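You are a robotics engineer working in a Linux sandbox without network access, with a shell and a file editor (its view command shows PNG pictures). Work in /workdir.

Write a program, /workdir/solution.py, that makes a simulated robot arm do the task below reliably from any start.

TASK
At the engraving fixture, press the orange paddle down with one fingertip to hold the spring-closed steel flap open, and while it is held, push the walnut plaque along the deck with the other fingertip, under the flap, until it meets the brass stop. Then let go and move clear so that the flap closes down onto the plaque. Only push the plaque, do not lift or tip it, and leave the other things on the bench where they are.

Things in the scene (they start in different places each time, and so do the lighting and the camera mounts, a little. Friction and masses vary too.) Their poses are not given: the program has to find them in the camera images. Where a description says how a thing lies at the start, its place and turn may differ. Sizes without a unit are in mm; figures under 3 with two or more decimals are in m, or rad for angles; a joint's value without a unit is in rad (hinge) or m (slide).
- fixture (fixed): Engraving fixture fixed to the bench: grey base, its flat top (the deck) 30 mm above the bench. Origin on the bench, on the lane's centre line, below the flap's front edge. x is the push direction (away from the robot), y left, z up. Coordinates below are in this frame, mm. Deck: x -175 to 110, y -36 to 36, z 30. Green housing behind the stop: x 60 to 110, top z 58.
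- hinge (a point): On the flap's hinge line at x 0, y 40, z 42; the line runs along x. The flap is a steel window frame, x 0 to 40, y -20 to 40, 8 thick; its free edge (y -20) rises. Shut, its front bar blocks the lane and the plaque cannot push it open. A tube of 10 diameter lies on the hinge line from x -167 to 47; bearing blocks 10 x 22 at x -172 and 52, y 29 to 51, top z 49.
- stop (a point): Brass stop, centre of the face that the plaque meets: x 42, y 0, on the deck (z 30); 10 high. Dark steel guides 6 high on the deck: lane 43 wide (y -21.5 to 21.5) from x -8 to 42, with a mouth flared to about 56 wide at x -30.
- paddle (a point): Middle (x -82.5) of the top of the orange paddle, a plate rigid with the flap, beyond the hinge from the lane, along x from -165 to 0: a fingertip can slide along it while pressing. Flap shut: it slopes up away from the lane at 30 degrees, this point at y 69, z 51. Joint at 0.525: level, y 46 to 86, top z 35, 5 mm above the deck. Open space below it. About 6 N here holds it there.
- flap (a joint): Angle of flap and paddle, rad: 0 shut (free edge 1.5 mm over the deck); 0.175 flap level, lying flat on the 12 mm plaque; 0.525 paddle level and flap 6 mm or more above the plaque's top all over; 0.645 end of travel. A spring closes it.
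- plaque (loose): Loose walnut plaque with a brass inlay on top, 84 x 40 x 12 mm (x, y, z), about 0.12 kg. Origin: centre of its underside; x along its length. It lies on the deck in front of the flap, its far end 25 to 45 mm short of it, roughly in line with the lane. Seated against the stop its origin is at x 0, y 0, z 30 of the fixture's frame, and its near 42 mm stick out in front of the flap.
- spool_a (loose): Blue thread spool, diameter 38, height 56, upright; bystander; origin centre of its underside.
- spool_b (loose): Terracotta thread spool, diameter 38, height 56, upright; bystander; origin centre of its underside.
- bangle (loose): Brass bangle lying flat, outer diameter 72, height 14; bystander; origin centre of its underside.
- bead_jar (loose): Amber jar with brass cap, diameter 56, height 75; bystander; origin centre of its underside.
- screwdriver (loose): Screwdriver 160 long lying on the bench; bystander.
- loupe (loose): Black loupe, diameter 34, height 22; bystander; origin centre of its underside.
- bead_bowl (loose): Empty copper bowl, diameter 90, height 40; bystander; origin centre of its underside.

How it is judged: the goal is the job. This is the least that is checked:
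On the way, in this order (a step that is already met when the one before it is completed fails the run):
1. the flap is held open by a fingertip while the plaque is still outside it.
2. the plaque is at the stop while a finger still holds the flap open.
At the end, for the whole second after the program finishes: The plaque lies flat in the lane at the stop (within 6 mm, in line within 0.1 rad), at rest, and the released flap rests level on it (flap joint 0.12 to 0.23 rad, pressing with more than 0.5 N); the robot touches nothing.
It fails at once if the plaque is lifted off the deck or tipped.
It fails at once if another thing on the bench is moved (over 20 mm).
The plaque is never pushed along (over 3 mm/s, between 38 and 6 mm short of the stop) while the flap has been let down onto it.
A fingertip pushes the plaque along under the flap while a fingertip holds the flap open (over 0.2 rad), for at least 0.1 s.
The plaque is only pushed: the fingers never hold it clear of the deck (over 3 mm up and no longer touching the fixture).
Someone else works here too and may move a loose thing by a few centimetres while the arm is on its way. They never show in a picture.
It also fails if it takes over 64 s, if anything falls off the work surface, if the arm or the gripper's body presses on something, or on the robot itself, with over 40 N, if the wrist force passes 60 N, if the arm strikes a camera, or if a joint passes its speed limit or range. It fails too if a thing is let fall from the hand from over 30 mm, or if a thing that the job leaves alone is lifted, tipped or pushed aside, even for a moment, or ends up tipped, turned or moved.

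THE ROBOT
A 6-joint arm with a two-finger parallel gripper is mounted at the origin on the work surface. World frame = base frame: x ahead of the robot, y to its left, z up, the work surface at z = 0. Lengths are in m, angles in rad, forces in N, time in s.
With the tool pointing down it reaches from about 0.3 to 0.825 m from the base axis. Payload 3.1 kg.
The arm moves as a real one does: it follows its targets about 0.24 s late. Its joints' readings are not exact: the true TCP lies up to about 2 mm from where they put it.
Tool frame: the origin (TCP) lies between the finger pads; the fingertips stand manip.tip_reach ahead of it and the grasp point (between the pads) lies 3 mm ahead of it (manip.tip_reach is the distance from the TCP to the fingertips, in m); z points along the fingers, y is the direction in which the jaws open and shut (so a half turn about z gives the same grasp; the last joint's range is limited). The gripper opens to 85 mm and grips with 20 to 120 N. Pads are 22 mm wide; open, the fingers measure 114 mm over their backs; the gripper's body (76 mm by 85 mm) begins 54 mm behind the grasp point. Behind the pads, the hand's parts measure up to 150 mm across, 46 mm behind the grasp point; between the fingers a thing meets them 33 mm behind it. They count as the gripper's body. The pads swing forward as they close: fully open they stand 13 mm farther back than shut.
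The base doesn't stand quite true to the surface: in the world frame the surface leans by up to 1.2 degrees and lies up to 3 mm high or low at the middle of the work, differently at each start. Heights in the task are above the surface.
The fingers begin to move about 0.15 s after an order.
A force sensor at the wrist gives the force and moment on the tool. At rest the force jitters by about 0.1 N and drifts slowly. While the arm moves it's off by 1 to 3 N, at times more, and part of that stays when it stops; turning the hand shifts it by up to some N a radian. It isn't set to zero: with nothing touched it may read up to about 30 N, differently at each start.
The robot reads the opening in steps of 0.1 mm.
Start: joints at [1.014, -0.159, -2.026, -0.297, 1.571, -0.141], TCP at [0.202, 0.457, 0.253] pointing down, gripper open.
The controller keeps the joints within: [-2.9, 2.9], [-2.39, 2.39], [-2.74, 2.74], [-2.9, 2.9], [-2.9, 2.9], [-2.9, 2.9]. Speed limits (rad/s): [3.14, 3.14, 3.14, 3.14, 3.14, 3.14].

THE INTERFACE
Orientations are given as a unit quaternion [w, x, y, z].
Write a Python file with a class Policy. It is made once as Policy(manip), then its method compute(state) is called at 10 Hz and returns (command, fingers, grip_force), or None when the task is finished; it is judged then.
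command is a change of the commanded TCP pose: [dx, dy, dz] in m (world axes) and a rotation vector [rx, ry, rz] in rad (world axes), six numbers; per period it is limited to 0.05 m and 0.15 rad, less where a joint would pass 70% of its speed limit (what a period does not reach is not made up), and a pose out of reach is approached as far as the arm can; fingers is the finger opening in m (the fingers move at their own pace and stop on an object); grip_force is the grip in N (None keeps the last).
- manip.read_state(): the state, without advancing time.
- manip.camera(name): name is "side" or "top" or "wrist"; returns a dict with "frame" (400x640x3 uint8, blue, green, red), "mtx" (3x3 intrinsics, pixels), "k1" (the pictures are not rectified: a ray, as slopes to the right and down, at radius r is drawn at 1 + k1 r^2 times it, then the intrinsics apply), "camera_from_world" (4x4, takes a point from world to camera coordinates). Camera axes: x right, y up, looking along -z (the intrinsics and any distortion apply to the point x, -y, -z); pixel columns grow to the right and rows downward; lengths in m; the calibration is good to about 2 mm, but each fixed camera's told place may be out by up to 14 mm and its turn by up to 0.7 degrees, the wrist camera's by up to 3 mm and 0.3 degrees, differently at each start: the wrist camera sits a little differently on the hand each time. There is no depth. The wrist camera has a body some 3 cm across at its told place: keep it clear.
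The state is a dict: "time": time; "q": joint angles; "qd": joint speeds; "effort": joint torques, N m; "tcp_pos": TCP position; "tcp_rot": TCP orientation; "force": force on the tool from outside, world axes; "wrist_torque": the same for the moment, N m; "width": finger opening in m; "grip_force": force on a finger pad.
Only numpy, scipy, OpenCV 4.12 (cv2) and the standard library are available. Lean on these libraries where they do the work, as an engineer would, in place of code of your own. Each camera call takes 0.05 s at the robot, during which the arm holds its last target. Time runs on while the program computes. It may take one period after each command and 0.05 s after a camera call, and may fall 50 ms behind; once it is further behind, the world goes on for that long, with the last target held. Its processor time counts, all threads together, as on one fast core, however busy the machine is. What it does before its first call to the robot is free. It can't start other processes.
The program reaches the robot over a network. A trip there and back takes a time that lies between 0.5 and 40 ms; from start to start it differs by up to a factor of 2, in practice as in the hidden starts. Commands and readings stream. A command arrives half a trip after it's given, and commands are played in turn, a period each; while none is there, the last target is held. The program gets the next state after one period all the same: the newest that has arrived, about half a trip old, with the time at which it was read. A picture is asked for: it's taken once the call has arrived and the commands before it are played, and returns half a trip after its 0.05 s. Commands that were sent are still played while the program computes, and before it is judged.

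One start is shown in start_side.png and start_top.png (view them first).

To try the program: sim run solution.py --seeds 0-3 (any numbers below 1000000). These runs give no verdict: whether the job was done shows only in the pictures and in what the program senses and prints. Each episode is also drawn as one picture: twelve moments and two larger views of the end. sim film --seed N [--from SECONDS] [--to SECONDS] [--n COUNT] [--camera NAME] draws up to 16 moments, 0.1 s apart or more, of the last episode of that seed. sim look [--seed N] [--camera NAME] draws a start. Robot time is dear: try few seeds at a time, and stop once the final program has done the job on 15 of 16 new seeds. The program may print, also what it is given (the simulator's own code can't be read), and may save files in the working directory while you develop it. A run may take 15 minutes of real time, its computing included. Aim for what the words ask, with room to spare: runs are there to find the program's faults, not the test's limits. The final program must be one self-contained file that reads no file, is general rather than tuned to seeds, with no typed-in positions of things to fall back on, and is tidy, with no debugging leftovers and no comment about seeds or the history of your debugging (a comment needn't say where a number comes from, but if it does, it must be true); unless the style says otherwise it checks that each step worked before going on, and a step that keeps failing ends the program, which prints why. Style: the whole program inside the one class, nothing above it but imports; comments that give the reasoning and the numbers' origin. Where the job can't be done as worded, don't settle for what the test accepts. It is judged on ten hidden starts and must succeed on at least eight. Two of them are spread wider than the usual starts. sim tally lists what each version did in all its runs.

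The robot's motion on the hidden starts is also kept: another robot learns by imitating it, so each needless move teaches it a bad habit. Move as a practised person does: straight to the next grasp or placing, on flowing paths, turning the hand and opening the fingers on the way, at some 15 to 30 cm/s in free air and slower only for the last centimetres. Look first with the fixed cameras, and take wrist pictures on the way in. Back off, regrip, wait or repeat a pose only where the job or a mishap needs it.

View /workdir/start_side.png

View /workdir/start_top.png

```bash
cd /workdir; ls -la; sim --help; sim run --help; sim look --help; sim film --help; nproc; python3 -c "import scipy, cv2; print(scipy.__version__, cv2.__version__)"; pip list 2>/dev/null
```

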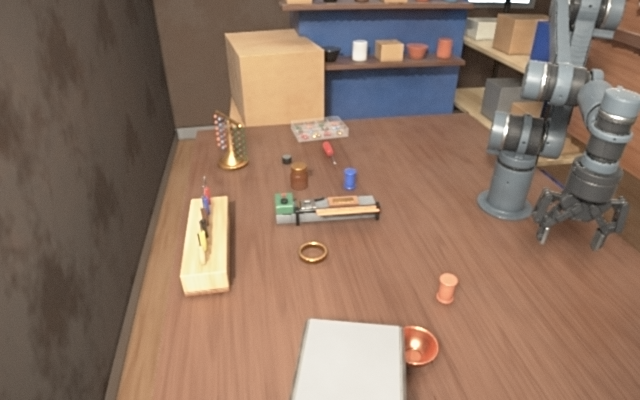

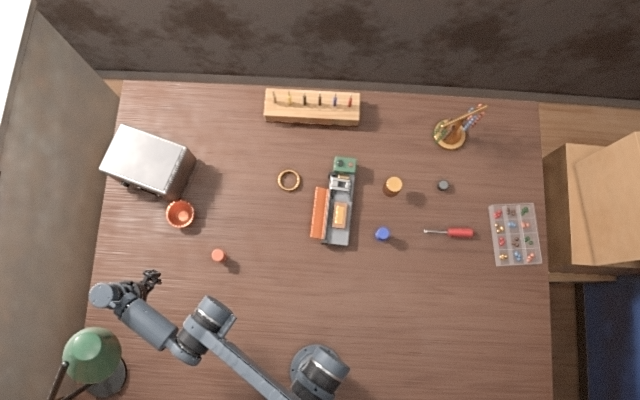

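```text
total 664
drwxr-xr-x  3 agent agent   4096 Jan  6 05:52 .
drwxr-xr-x 23 root  root    4096 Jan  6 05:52 ..
drwxr-xr-x  2 agent agent   4096 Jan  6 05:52 pics
-rw-r--r--  1 agent agent 320162 Jan  1  1970 start_side.png
-rw-r--r--  1 agent agent 341840 Jan  1  1970 start_top.png
usage: sim [-h] {run,look,film,tally} ...

positional arguments:
  {run,look,film,tally}

options:
  -h, --help            show this help message and exit
usage: sim run [-h] [--seeds SEEDS] [--film] program

positional arguments:
  program

options:
  -h, --help     show this help message and exit
  --seeds SEEDS
  --film
usage: sim look [-h] [--seed SEED] [--camera CAMERA]

options:
  -h, --help       show this help message and exit
  --seed SEED
  --camera CAMERA
usage: sim film [-h] [--seed SEED] [--from START] [--to STOP] [--n N]
                [--camera CAMERA]

options:
  -h, --help       show this help message and exit
  --seed SEED
  --from START
  --to STOP
  --n N
  --camera CAMERA
4
1.16.1 4.12.0
```

```bash
cd /workdir; for s in 1 2 3 4 5 6; do sim look --seed $s --camera top; done; sim look --seed 1 --camera wrist; ls pics; sim tally
```

```text
picture: /workdir/pics/look_1.png
picture: /workdir/pics/look_2.png
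picture: /workdir/pics/look_3.png
picture: /workdir/pics/look_4.png
picture: /workdir/pics/look_5.png
picture: /workdir/pics/look_6.png
picture: /workdir/pics/look_7.png
look_1.png
look_2.png
look_3.png
look_4.png
look_5.png
look_6.png
look_7.png
no runs yet
```

```bash
cd /workdir; python3 -c "
import cv2,numpy as np
im=[cv2.imread(f'pics/look_{i}.png') for i in range(1,7)]
print([i.shape for i in im])
cv2.imwrite('m.png',np.vstack([np.hstack(im[i:i+2]) for i in (0,2,4)]))
a=cv2.imread('start_top.png')[140:260,280:400];b=cv2.imread('start_side.png')[150:270,270:390]
cv2.imwrite('z.png',cv2.resize(np.hstack([a,b]),None,fx=6,fy=6,interpolation=cv2.INTER_CUBIC))
"
```

View /workdir/m.png

View /workdir/z.png

View /workdir/pics/look_7.png

```text
[(400, 640, 3), (400, 640, 3), (400, 640, 3), (400, 640, 3), (400, 640, 3), (400, 640, 3)]
```

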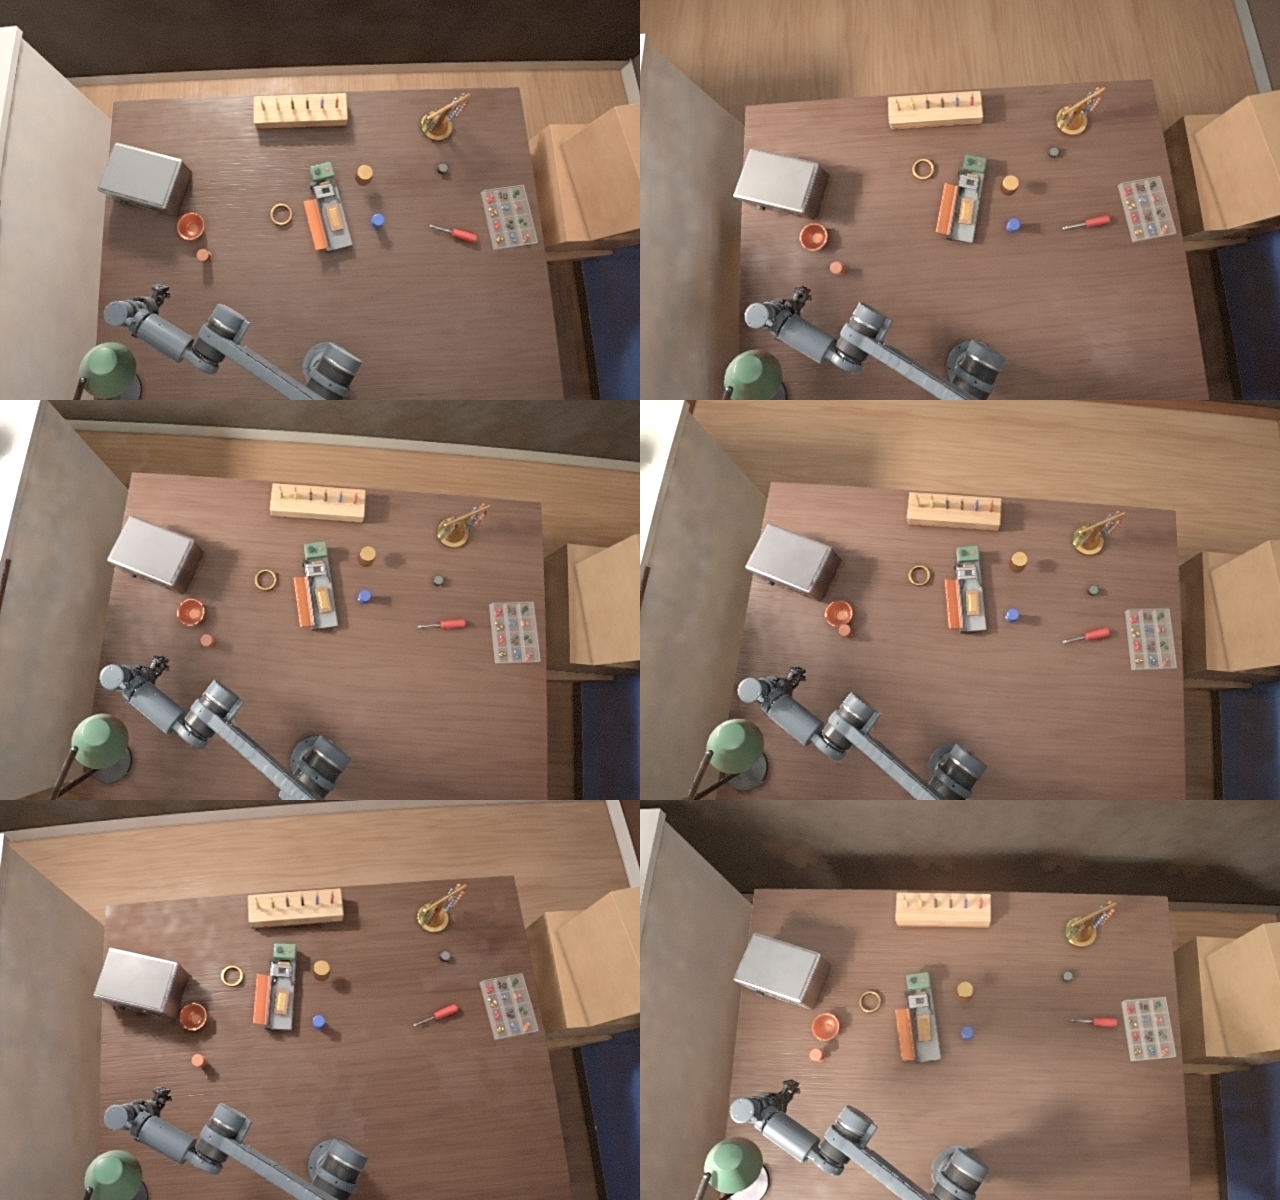

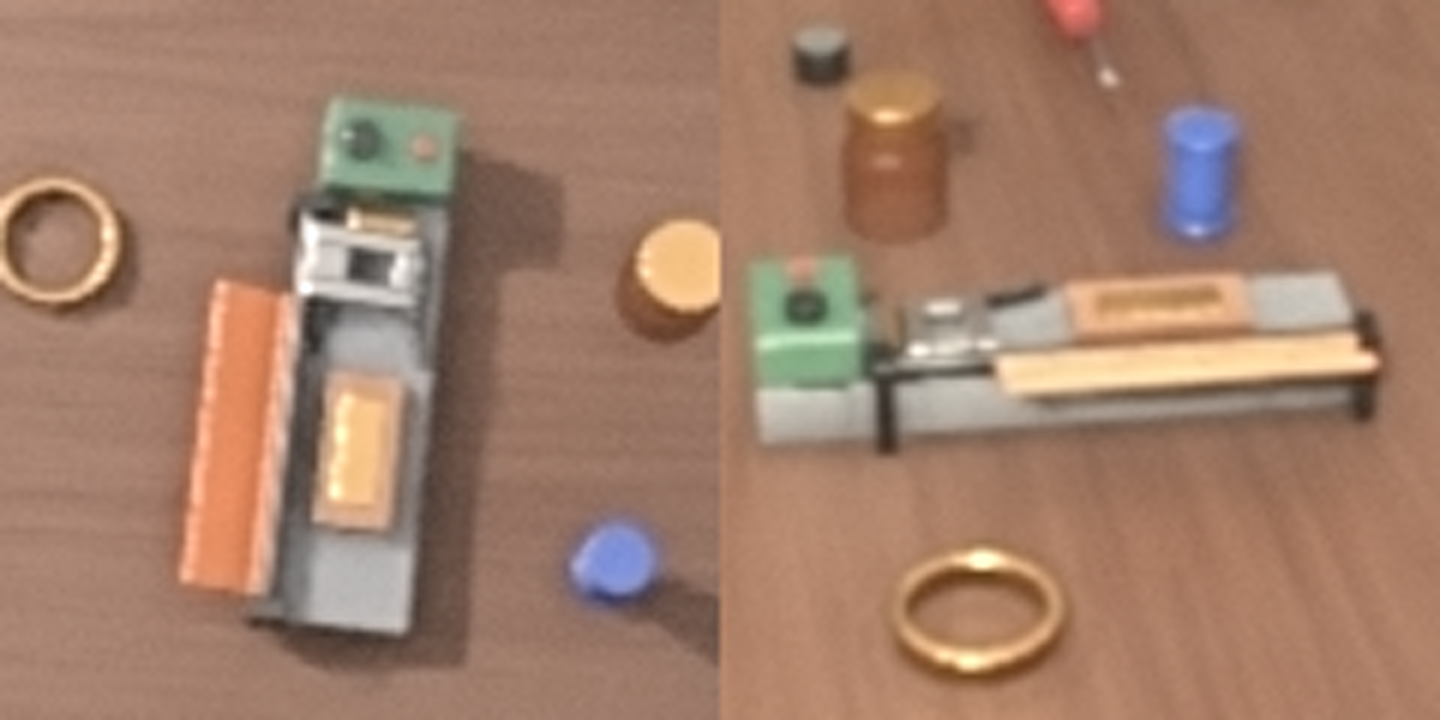

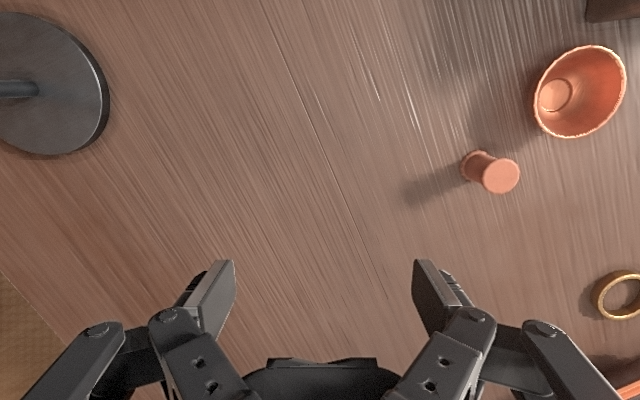

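```bash
cd /workdir; mkdir -p dev; cat > dev/explore.py <<'E'
import numpy as np, cv2, pickle, os, time
from scipy.spatial.transform import Rotation as R
class Policy:
    def __init__(s, m):
        s.m=m; s.g=s.run(); s.log=[]
    def compute(s, st):
        s.st=st
        return next(s.g,None)
    def ray(s,c,uv,z):
        p=cv2.undistortPoints(np.array(uv,float).reshape(-1,1,2),np.array(c['mtx']),np.array([c['k1'],0,0,0.]))[:,0]
        T=np.linalg.inv(c['camera_from_world']); d=np.c_[p[:,0],-p[:,1],-np.ones(len(p))]@T[:3,:3].T
        return T[:3,3]+d*((z-T[2,3])/d[:,2])[:,None]
    def snap(s,n):
        c=s.m.camera(n); s.log.append((n,c,s.m.read_state())); return c
    def go(s,p,r,w,T):
        p0,r0=s.p,s.r; n=int(T*10)
        for i in range(1,n+1):
            u=i/n;u=u*u*(3-2*u)
            pn=p0+(p-p0)*u; rn=R.from_rotvec((r*r0.inv()).as_rotvec()*u)*r0
            c=np.r_[pn-s.p,(rn*s.r.inv()).as_rotvec()]; s.p,s.r=pn,rn
            yield c,w,40
        for i in range(5): yield np.zeros(6),w,40
    def run(s):
        st=s.st; print(st, s.m.tip_reach, [a for a in dir(s.m) if a[0]!='_'])
        c=s.snap('top'); s.snap('side'); cw=s.snap('wrist')
        for n,cc,_ in s.log: print(n,cc['mtx'],cc['k1'],np.linalg.inv(cc['camera_from_world']).round(3))
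        s.p=np.array(st['tcp_pos']); s.r=R.from_quat(st['tcp_rot'],scalar_first=True)
        print('Rtool',s.r.as_matrix().round(3))
        Tc=np.linalg.inv(cw['camera_from_world']); ct=s.r.inv().apply(Tc[:3,3]-s.p); print('cam in tool',ct, (s.r.inv().as_matrix()@Tc[:3,:3]).round(3))
        h=cv2.cvtColor(c['frame'],cv2.COLOR_BGR2HSV)
        def blobs(m,z):
            n,l,stt,ce=cv2.connectedComponentsWithStats(m)
            return [(stt[i,4],s.ray(c,ce[i],z)[0]) for i in range(1,n) if stt[i,4]>60]
        G=[b for b in blobs(cv2.inRange(h,(45,50,50),(90,255,255)),.058) if b[1][0]>.4 and abs(b[1][1])<.3]
        g=max(G,key=lambda b:b[0])[1]
        O=[b for b in blobs(cv2.inRange(h,(3,125,140),(14,255,255)),.05) if .14<np.linalg.norm(b[1]-g)<.22]
        o=max(O,key=lambda b:b[0])[1]
        yaw=np.arctan2(*(g-o)[1::-1])+np.arctan2(69,167.5)
        F=R.from_euler('z',yaw); org=g-F.apply([.085,0,.058]); print('fix',org,yaw)
        sg=np.sign(ct[0])
        r=F*R.from_matrix(np.diag([sg,-sg,-1]))
        for P,T in (([-.15,.08,.22],3),([-.145,.035,.16],1),([-.145,.035,.12],1),([-.145,.035,.095],1)):
            yield from s.go(org+F.apply(P),r,.064,T)
            s.snap('wrist'); print(s.st['tcp_pos']-s.p, s.st['force'], s.st['width'],s.st['q'])
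        s.snap('side');s.snap('top')
        pickle.dump(s.log,open('/workdir/dev/ex_%d.pkl'%(abs(org[1])*1e4),'wb'))
E
sim run dev/explore.py --seeds 1; ls dev
```

```text
seed 1: stopped at 0.27 s: the program stopped with an error, or used up its computing time (0.27 s)
  peaks (forces smoothed over 0.04 s; joint_speed as a share of its limit): {'wrist_N': 0.1, 'joint_speed': 0.0}
  printed:
    Traceback (most recent call last):
      File "/workdir/dev/explore.py", line 8, in compute
        return next(s.g,None)
      File "/workdir/dev/explore.py", line 35, in run
        g=max(G,key=lambda b:b[0])[1]
          ~~~^^^^^^^^^^^^^^^^^^^^^
    ValueError: max() iterable argument is empty
    {'time': 0.0, 'q': array([ 1.01863459, -0.15848016, -2.03290804, -0.28944578,  1.57436731,
           -0.14098599]), 'qd': array([ 0.00251059, -0.00037149, -0.0030868 , -0.00079931,  0.00373231,
            0.00231426]), 'effort': array([-2.50670758e-01, -2.34076941e+01,  1.82789407e+01, -4.44679868e+00,
           -3.33113932e-03,  1.02067935e-02]), 'tcp_pos': array([0.19723881, 0.45558858, 0.24806636]), 'tcp_rot': array([ 0.00139729,  0.83655116,  0.54783999, -0.00717938]), 'force': array([ 0.94288014, -6.67710284, -2.94245248]), 'wrist_torque': array([-0.06809764,  0.0296641 , -0.08111119]), 'grip_force': 0.0, 'width': 0.085408} 0.022 ['Unreachable', 'camera', 'read_state', 'tip_reach']
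    top [[447.04426774   0.         314.90764204]
     [  0.         447.04426774 198.36307612]
     [  0.           0.           1.        ]] -0.07000313799532709 [[-0.035  0.977 -0.212  0.216]
     [-0.999 -0.037 -0.004  0.032]
     [-0.012  0.211  0.977  1.482]
     [ 0.     0.     0.     1.   ]]
    side [[428.90770027   0.         329.30496089]
     [  0.         428.90770027 202.38603376]
     [  0.           0.           1.        ]] -0.0880541191081244 [[-0.973 -0.123  0.193  0.755]
     [ 0.229 -0.52   0.823  0.974]
     [-0.001  0.845  0.535  0.677]
     [ 0.     0.     0.     1.   ]]
    wrist [[304.66219436   0.         325.52122674]
     [  0.         304.66219436 200.07301026]
     [  0.           0.           1.        ]] 0.01459004923424603 [[ 0.916  0.378  0.132  0.229]
     [-0.4    0.87   0.289  0.527]
     [-0.005 -0.317  0.948  0.367]
     [ 0.     0.     0.     1.   ]]
    Rtool [[ 0.4    0.917 -0.01 ]
     [ 0.917 -0.4   -0.01 ]
     [-0.014 -0.006 -1.   ]]
    cam in tool [ 0.07631604 -0.00034439 -0.12001421] [[-0.     0.953  0.305]
     [ 1.     0.     0.   ]
     [-0.     0.305 -0.953]]
1 run
explore.py
```

```bash
cd /workdir; python3 -c "
import cv2,numpy as np
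for f in ['start_top.png']+[f'pics/look_{i}.png' for i in range(1,7)]:
  h=cv2.cvtColor(cv2.imread(f),cv2.COLOR_BGR2HSV)
  for nm,lo,hi in (('g',(40,35,50),(90,255,255)),('o',(3,125,140),(14,255,255))):
    n,l,s,c=cv2.connectedComponentsWithStats(cv2.inRange(h,lo,hi))
    print(f,nm,[(s[i,4],c[i].round().tolist(),np.median(h[l==i],axis=0).tolist()) for i in range(1,n) if s[i,4]>60 and 220<c[i,0]<420 and 130<c[i,1]<280])
"
```

```text
start_top.png g [(np.int32(214), [345.0, 166.0], [58.0, 39.0, 159.0])]
start_top.png o [(np.int32(468), [319.0, 213.0], [10.0, 147.0, 227.0])]
pics/look_1.png g [(np.int32(204), [322.0, 173.0], [53.0, 38.0, 166.0])]
pics/look_1.png o [(np.int32(514), [315.0, 224.0], [10.0, 147.0, 250.0])]
pics/look_2.png g [(np.int32(231), [333.0, 164.0], [53.0, 40.0, 151.0])]
pics/look_2.png o [(np.int32(483), [306.0, 208.0], [10.0, 149.0, 220.0])]
pics/look_3.png g [(np.int32(225), [316.0, 151.0], [56.0, 39.0, 168.0])]
pics/look_3.png o [(np.int32(453), [303.0, 201.0], [10.0, 149.0, 221.0])]
pics/look_4.png g [(np.int32(223), [327.0, 155.0], [52.0, 39.0, 162.0])]
pics/look_4.png o [(np.int32(449), [313.0, 204.0], [9.0, 155.0, 215.0])]
pics/look_5.png g [(np.int32(182), [285.0, 153.0], [60.0, 39.0, 172.0])]
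pics/look_5.png o [(np.int32(470), [261.0, 199.0], [8.0, 145.0, 239.0])]
pics/look_6.png g [(np.int32(220), [277.0, 182.0], [50.0, 37.0, 175.0])]
pics/look_6.png o [(np.int32(521), [265.0, 234.0], [11.0, 143.0, 212.0])]
```

```bash
cd /workdir; sed -i 's/(45,50,50)/(35,25,50)/' dev/explore.py; python3 -c "
import cv2
print(cv2.imread('start_top.png')[158:174:2,334:358:3].reshape(8,-1))"; sim run dev/explore.py --seeds 1 | tail -22; ls dev pics
```

```text
[[133 155 164 145 168 154 138 161 146 139 163 149 141 165 154 135 158 151
  126 149 146 117 138 150]
 [156 177 180 136 157 139  96 113  97 129 150 128 141 166 140 144 169 150
  142 167 150 130 153 149]
 [150 171 171 170 187 173  93 105  97 105 123 104 142 166 142 134 157 157
  132 155 153 122 144 139]
 [161 182 180 122 140 124  89 102  93 101 119 100 135 159 138 147 168 186
  130 151 165 117 138 135]
 [187 209 203 135 157 133  91 110  89 115 136 111 137 161 137 126 148 151
  119 141 142 108 128 124]
 [161 182 174 146 170 143 143 168 139 144 169 140 141 167 137 144 168 147
  142 166 146 108 127 121]
 [123 141 134 127 149 127 139 163 142 144 169 145 146 170 143 147 170 143
  149 172 147  92 110 106]
 [ 77  88  86  54  69  61  80 100  95  72  92  84  72  90  76  82  98  80
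  102 118 101  74  88  91]]
     [ 0.229 -0.52   0.823  0.974]
     [-0.001  0.845  0.535  0.677]
     [ 0.     0.     0.     1.   ]]
    wrist [[304.66219436   0.         325.52122674]
     [  0.         304.66219436 200.07301026]
     [  0.           0.           1.        ]] 0.01459004923424603 [[ 0.916  0.378  0.132  0.229]
     [-0.4    0.87   0.289  0.527]
     [-0.005 -0.317  0.948  0.367]
     [ 0.     0.     0.     1.   ]]
    Rtool [[ 0.4    0.917 -0.01 ]
     [ 0.917 -0.4   -0.01 ]
     [-0.014 -0.006 -1.   ]]
    cam in tool [ 0.07631604 -0.00034439 -0.12001421] [[-0.     0.953  0.305]
     [ 1.     0.     0.   ]
     [-0.     0.305 -0.953]]
    fix [ 5.29927384e-01 -4.88050171e-03  4.85722573e-17] 0.24084463182241778
    [0.00438491 0.00200151 0.00490545] [ 0.23182677 -6.35031088 -3.4865568 ] 0.064056 [-0.08439747 -0.60773981 -2.40278153 -0.23815262  1.56964432 -0.32086452]
    [0.00478271 0.00196848 0.0056755 ] [-0.34217068 -6.43043797 -2.66685676] 0.064056 [-0.19281035 -0.45098122 -2.50461874 -0.49792564  1.57148347 -0.42915511]
    [0.00474673 0.00180319 0.00546523] [-0.33501559 -6.41224004 -2.91401388] 0.064056 [-0.19324391 -0.33679091 -2.57446155 -0.68169754  1.57146076 -0.4294838 ]
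    [0.00475029 0.0017746  0.00540661] [-0.54259276 -6.81440976 -2.62278547] 0.064056 [-0.19331033 -0.24201614 -2.60870548 -0.81069453  1.57145033 -0.42950215]
seed 1 drawn, picture: /workdir/pics/film_2_1.png
1 run
dev:
ex_48.pkl
explore.py

pics:
film_2_1.png
look_1.png
look_2.png
look_3.png
look_4.png
look_5.png
look_6.png
look_7.png
```

```bash
cd /workdir; python3 -c "
import cv2,numpy as np,pickle
L=pickle.load(open('dev/ex_48.pkl','rb'))
im=[l[1]['frame'] for l in L[3:7]]
cv2.imwrite('m.png',cv2.resize(np.vstack([np.hstack(im[i:i+2]) for i in (0,2)]),None,fx=1.5,fy=1.5,interpolation=cv2.INTER_CUBIC))
for l in L: print(l[2])
"
```

View /workdir/m.png

View /workdir/pics/film_2_1.png

```text
{'time': 0.075, 'q': array([ 1.01859474, -0.15853842, -2.03289353, -0.28944472,  1.57435844,
       -0.14102755]), 'qd': array([ 0.00258562,  0.00049185, -0.00083582,  0.002924  ,  0.00253769,
       -0.00040432]), 'effort': array([-2.59362008e-01, -2.34374057e+01,  1.82776115e+01, -4.43328519e+00,
       -5.67044024e-03,  9.86387099e-03]), 'tcp_pos': array([0.19726045, 0.45558281, 0.24810267]), 'tcp_rot': array([ 0.00138577,  0.83655086,  0.54784093, -0.00714509]), 'force': array([ 1.2187303 , -6.61387392, -3.0440456 ]), 'wrist_torque': array([-0.07923729,  0.02304475, -0.08261647]), 'grip_force': 0.0, 'width': 0.085408}
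{'time': 0.1667, 'q': array([ 1.01858973, -0.15857835, -2.032917  , -0.28942418,  1.57433063,
       -0.14102753]), 'qd': array([ 0.00128919,  0.00050144, -0.00059671,  0.00368237,  0.00086633,
        0.00030407]), 'effort': array([-2.54858078e-01, -2.34445152e+01,  1.82801842e+01, -4.43977089e+00,
       -1.43552292e-02, -7.49562946e-03]), 'tcp_pos': array([0.19726119, 0.45556816, 0.24810528]), 'tcp_rot': array([ 0.00139921,  0.8365522 ,  0.54783891, -0.00714104]), 'force': array([ 0.97059738, -6.39900194, -2.84739516]), 'wrist_torque': array([-0.07750161,  0.01678504, -0.08119453]), 'grip_force': 0.0, 'width': 0.085408}
{'time': 0.25, 'q': array([ 1.01855074, -0.1585845 , -2.03293582, -0.28940752,  1.57434192,
       -0.14101822]), 'qd': array([-0.00142896,  0.00101814, -0.00091596,  0.00184038,  0.00106102,
        0.00033527]), 'effort': array([-2.63191994e-01, -2.34567665e+01,  1.82690245e+01, -4.43496398e+00,
       -1.69269349e-02,  2.29553143e-03]), 'tcp_pos': array([0.19727186, 0.45555349, 0.24809465]), 'tcp_rot': array([ 0.00140022,  0.83656537,  0.54781859, -0.00715673]), 'force': array([ 0.98242016, -6.66342805, -3.32789864]), 'wrist_torque': array([-0.07620307,  0.01015587, -0.08234886]), 'grip_force': 0.0, 'width': 0.085408}
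{'time': 3.8417, 'q': array([-0.0846641 , -0.60752217, -2.4024564 , -0.23832668,  1.56970214,
       -0.32104424]), 'qd': array([-0.00380894,  0.0015837 ,  0.00097165, -0.00068038,  0.00353562,
       -0.00063186]), 'effort': array([-4.05534263,  2.43819215, 28.06095295, -7.29606356,  0.79093244,
       -0.89592597]), 'tcp_pos': array([0.36969826, 0.03893634, 0.22504407]), 'tcp_rot': array([0.00196513, 0.992999  , 0.11790826, 0.00683865]), 'force': array([-0.33457831, -6.28872439, -3.45592237]), 'wrist_torque': array([-0.03947551,  0.07014588, -0.10312547]), 'grip_force': 0.0, 'width': 0.064056}
{'time': 5.4333, 'q': array([-0.1929714 , -0.45062082, -2.50488673, -0.49850856,  1.57149922,
       -0.42938731]), 'qd': array([-0.00209927,  0.00493238, -0.00103247, -0.00541576,  0.00042494,
       -0.00186032]), 'effort': array([-4.0634034 ,  0.51773458, 10.79528337, -7.30439414,  0.77566171,
       -0.91942947]), 'tcp_pos': array([ 0.38554328, -0.00356617,  0.1655207 ]), 'tcp_rot': array([0.00196775, 0.99299312, 0.11793215, 0.00726589]), 'force': array([-0.15018798, -6.58943043, -2.61654072]), 'wrist_torque': array([-0.03484414,  0.06088752, -0.10856172]), 'grip_force': 0.0, 'width': 0.064056}
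{'time': 7.0333, 'q': array([-0.19327131, -0.33651217, -2.57460239, -0.68211317,  1.57152237,
       -0.42950347]), 'qd': array([ 0.00053973,  0.00010896, -0.0016692 , -0.00213086, -0.00324702,
        0.00103321]), 'effort': array([-3.95663204, -0.57283903,  9.52169906, -7.31887937,  0.75568167,
       -0.88748055]), 'tcp_pos': array([ 0.38550905, -0.00367035,  0.12537807]), 'tcp_rot': array([0.00192459, 0.99300476, 0.11784105, 0.00716446]), 'force': array([ 0.15991259, -6.54301879, -2.8144076 ]), 'wrist_torque': array([-0.03288541,  0.05858399, -0.1158055 ]), 'grip_force': 0.0, 'width': 0.064056}
{'time': 8.6333, 'q': array([-0.19325883, -0.24176093, -2.60882098, -0.81100253,  1.57150951,
       -0.42950028]), 'qd': array([ 0.00119616,  0.00181063, -0.00031475, -0.00389836,  0.00121653,
        0.00062263]), 'effort': array([-3.74924254, -1.52919369,  8.44628483, -7.30936535,  0.72325673,
       -0.88940563]), 'tcp_pos': array([ 0.3854939 , -0.00366532,  0.10032166]), 'tcp_rot': array([0.00191832, 0.99300452, 0.11784564, 0.0071242 ]), 'force': array([-0.65230092, -6.69615684, -2.55689232]), 'wrist_torque': array([-0.03383326,  0.06052515, -0.11212004]), 'grip_force': 0.0, 'width': 0.064056}
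{'time': 8.7167, 'q': array([-0.19326952, -0.2417012 , -2.60890784, -0.81111309,  1.571506  ,
       -0.42952134]), 'qd': array([-0.00058795,  0.00089915,  0.00082565, -0.00033171, -0.00086842,
       -0.00071717]), 'effort': array([-3.73198066, -1.52525401,  8.44676934, -7.30370009,  0.72570683,
       -0.88677182]), 'tcp_pos': array([ 0.38546898, -0.00366533,  0.10028237]), 'tcp_rot': array([0.00191459, 0.99300404, 0.11785078, 0.00710649]), 'force': array([-0.61889856, -6.72375301, -2.7981442 ]), 'wrist_torque': array([-0.03737198,  0.06389513, -0.11377486]), 'grip_force': 0.0, 'width': 0.064056}
{'time': 8.8083, 'q': array([-0.19329998, -0.24166214, -2.60887208, -0.8111366 ,  1.57151139,
       -0.42951791]), 'qd': array([ 8.67227259e-04, -5.21496134e-05,  2.18707181e-03, -7.46624151e-04,
        1.35107827e-03,  1.44313275e-04]), 'effort': array([-3.70995501, -1.51637989,  8.42916768, -7.3091776 ,  0.72284692,
       -0.87368702]), 'tcp_pos': array([ 0.38548496, -0.00367906,  0.10028897]), 'tcp_rot': array([0.00191521, 0.99300596, 0.11783397, 0.00711691]), 'force': array([-0.43530153, -6.54145026, -2.64759827]), 'wrist_torque': array([-0.03589106,  0.05573868, -0.10990364]), 'grip_force': 0.0, 'width': 0.064056}
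```

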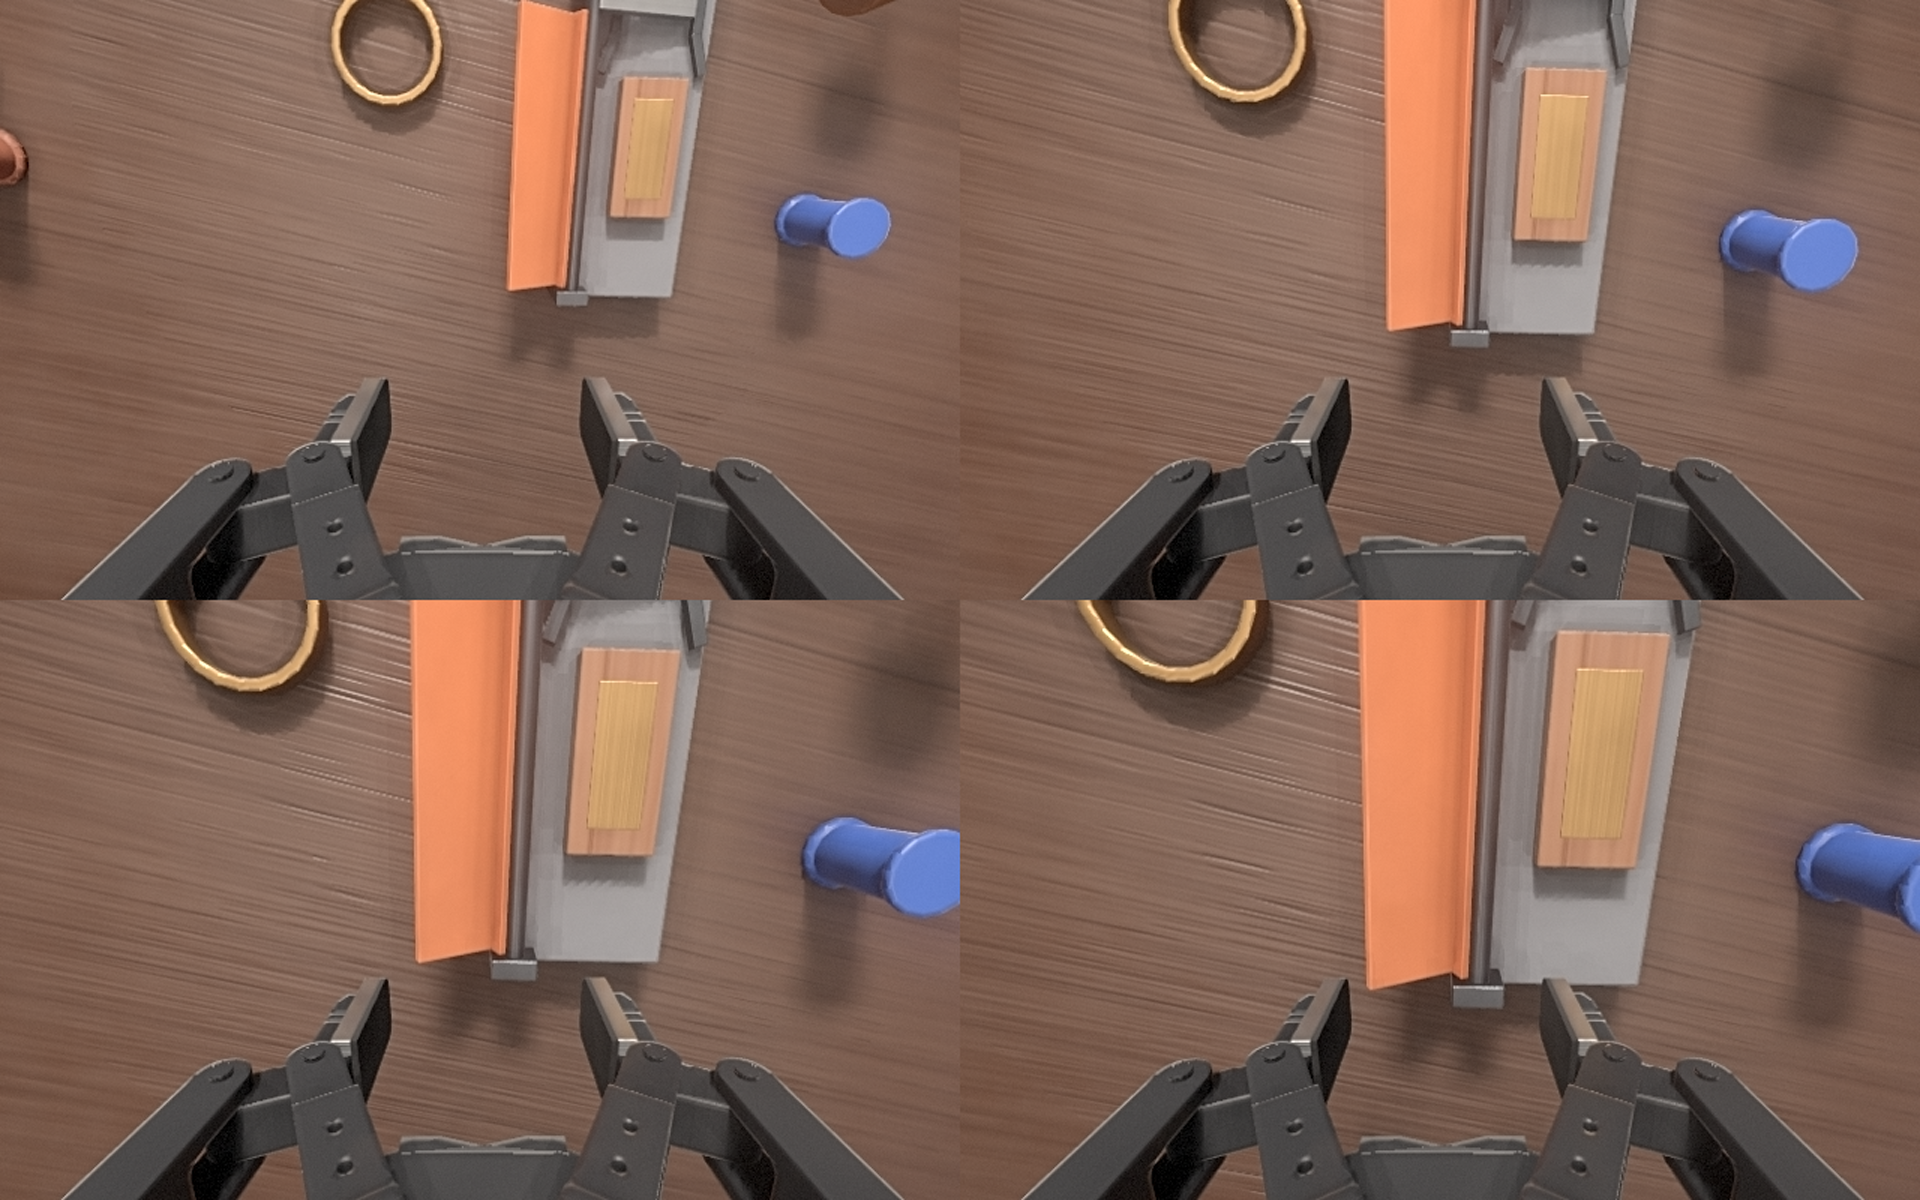

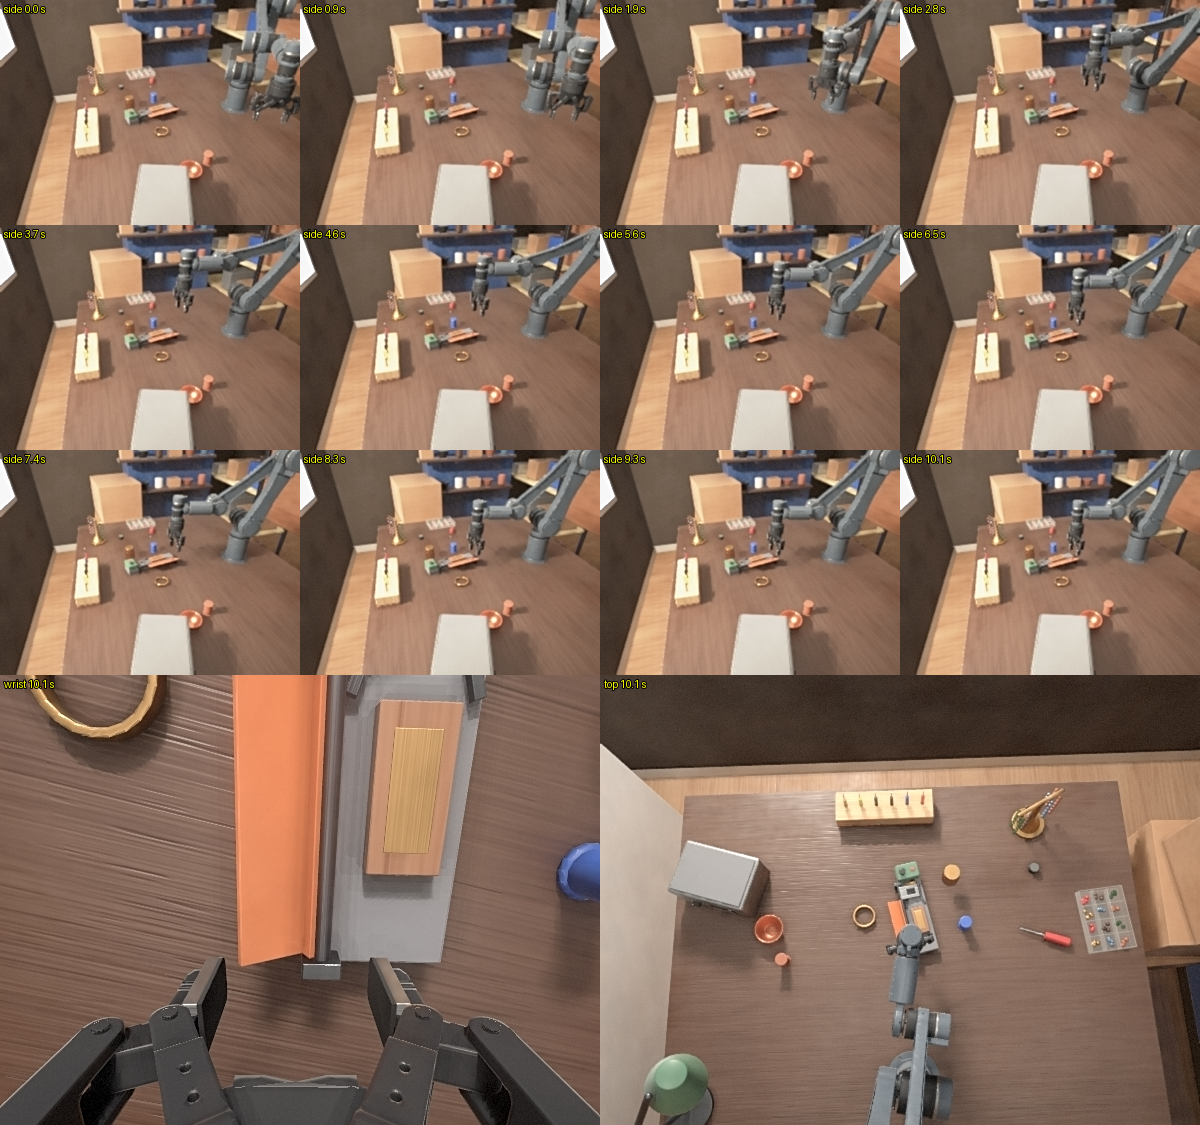

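```bash
cd /workdir; python3 -c "
import cv2,numpy as np,pickle
L=pickle.load(open('dev/ex_48.pkl','rb'))
a=L[6][1]['frame'][220:330,190:480]
b=L[3][1]['frame'][0:70,260:550]
c=L[6][1]['frame'][0:50,230:520]
cv2.imwrite('m.png',cv2.resize(np.vstack([a,b,c]),None,fx=6,fy=6,interpolation=cv2.INTER_CUBIC))
f=L[6][1]['frame']; lab=cv2.cvtColor(f,cv2.COLOR_BGR2Lab)
for x in list(range(266,280))+list(range(332,366))+list(range(380,396))+list(range(450,472)): print(x,f[150,x],lab[150,x])
"
```

View /workdir/m.png

```text
266 [ 80  97 136] [114 142 144]
267 [ 69  90 137] [109 145 148]
268 [ 73  99 156] [121 148 152]
269 [107 138 207] [163 151 155]
270 [101 137 216] [165 154 160]
271 [123 162 247] [189 155 161]
272 [126 167 255] [195 156 162]
273 [104 146 236] [176 158 164]
274 [104 146 237] [176 158 165]
275 [101 144 235] [175 158 165]
276 [103 146 237] [176 158 165]
277 [102 145 236] [176 158 165]
278 [100 143 235] [174 159 166]
279 [101 144 236] [175 159 165]
332 [ 75 112 198] [143 159 163]
333 [ 79 116 204] [148 159 163]
334 [ 77 114 203] [146 160 164]
335 [ 79 117 206] [149 159 164]
336 [ 81 119 210] [152 160 164]
337 [ 80 118 208] [150 160 164]
338 [ 98 137 226] [168 158 163]
339 [107 146 233] [175 157 162]
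340 [ 92 130 213] [159 156 162]
341 [ 96 131 208] [158 154 159]
342 [103 134 202] [159 151 155]
343 [ 55  80 138] [103 150 153]
344 [32 51 98] [ 69 147 150]
345 [45 59 97] [ 74 144 143]
346 [ 61  71 102] [ 85 140 139]
347 [ 81  89 114] [102 137 137]
348 [ 88  94 115] [107 135 135]
349 [122 128 146] [140 134 134]
350 [117 122 139] [134 134 133]
351 [100 104 120] [116 134 133]
352 [ 95 100 116] [112 134 133]
353 [ 81  86 103] [ 97 134 134]
354 [76 81 98] [ 92 134 134]
355 [70 75 93] [ 86 135 134]
356 [66 72 90] [ 82 134 135]
357 [61 67 85] [ 77 135 135]
358 [73 78 95] [ 88 134 133]
359 [116 120 135] [132 133 132]
360 [128 131 145] [143 133 132]
361 [124 127 139] [138 132 131]
362 [124 127 138] [138 132 131]
363 [126 128 139] [139 132 131]
364 [124 127 138] [138 132 131]
365 [124 126 137] [137 132 131]
380 [117 121 131] [132 131 132]
381 [118 123 135] [134 132 132]
382 [117 122 137] [134 133 133]
383 [ 84  92 109] [103 134 135]
384 [ 73  83 105] [ 95 136 137]
385 [ 70  83 110] [ 96 137 140]
386 [ 66  83 116] [ 98 139 144]
387 [106 128 167] [145 140 146]
388 [119 145 190] [163 141 148]
389 [121 149 198] [168 143 150]
390 [120 149 200] [168 143 151]
391 [116 146 197] [165 143 151]
392 [116 146 198] [165 144 152]
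393 [114 145 197] [164 144 152]
394 [114 144 196] [164 144 152]
395 [116 147 199] [166 144 152]
450 [108 138 189] [157 144 152]
451 [114 143 192] [162 143 151]
452 [120 146 192] [164 142 148]
453 [124 146 185] [162 140 145]
454 [121 138 169] [153 137 142]
455 [114 126 148] [139 134 138]
456 [122 129 145] [141 133 134]
457 [125 130 141] [141 131 132]
458 [131 135 143] [145 130 131]
459 [136 139 147] [149 130 131]
460 [139 142 149] [152 130 131]
461 [142 145 152] [155 130 131]
462 [144 147 154] [157 130 131]
463 [146 148 155] [158 130 130]
464 [146 148 155] [158 130 130]
465 [147 149 157] [159 130 130]
466 [148 152 161] [162 130 131]
467 [145 149 161] [160 132 132]
468 [120 126 141] [138 133 133]
469 [ 88  98 117] [110 134 137]
470 [ 84  95 118] [108 136 138]
471 [ 82  95 120] [108 136 139]
```

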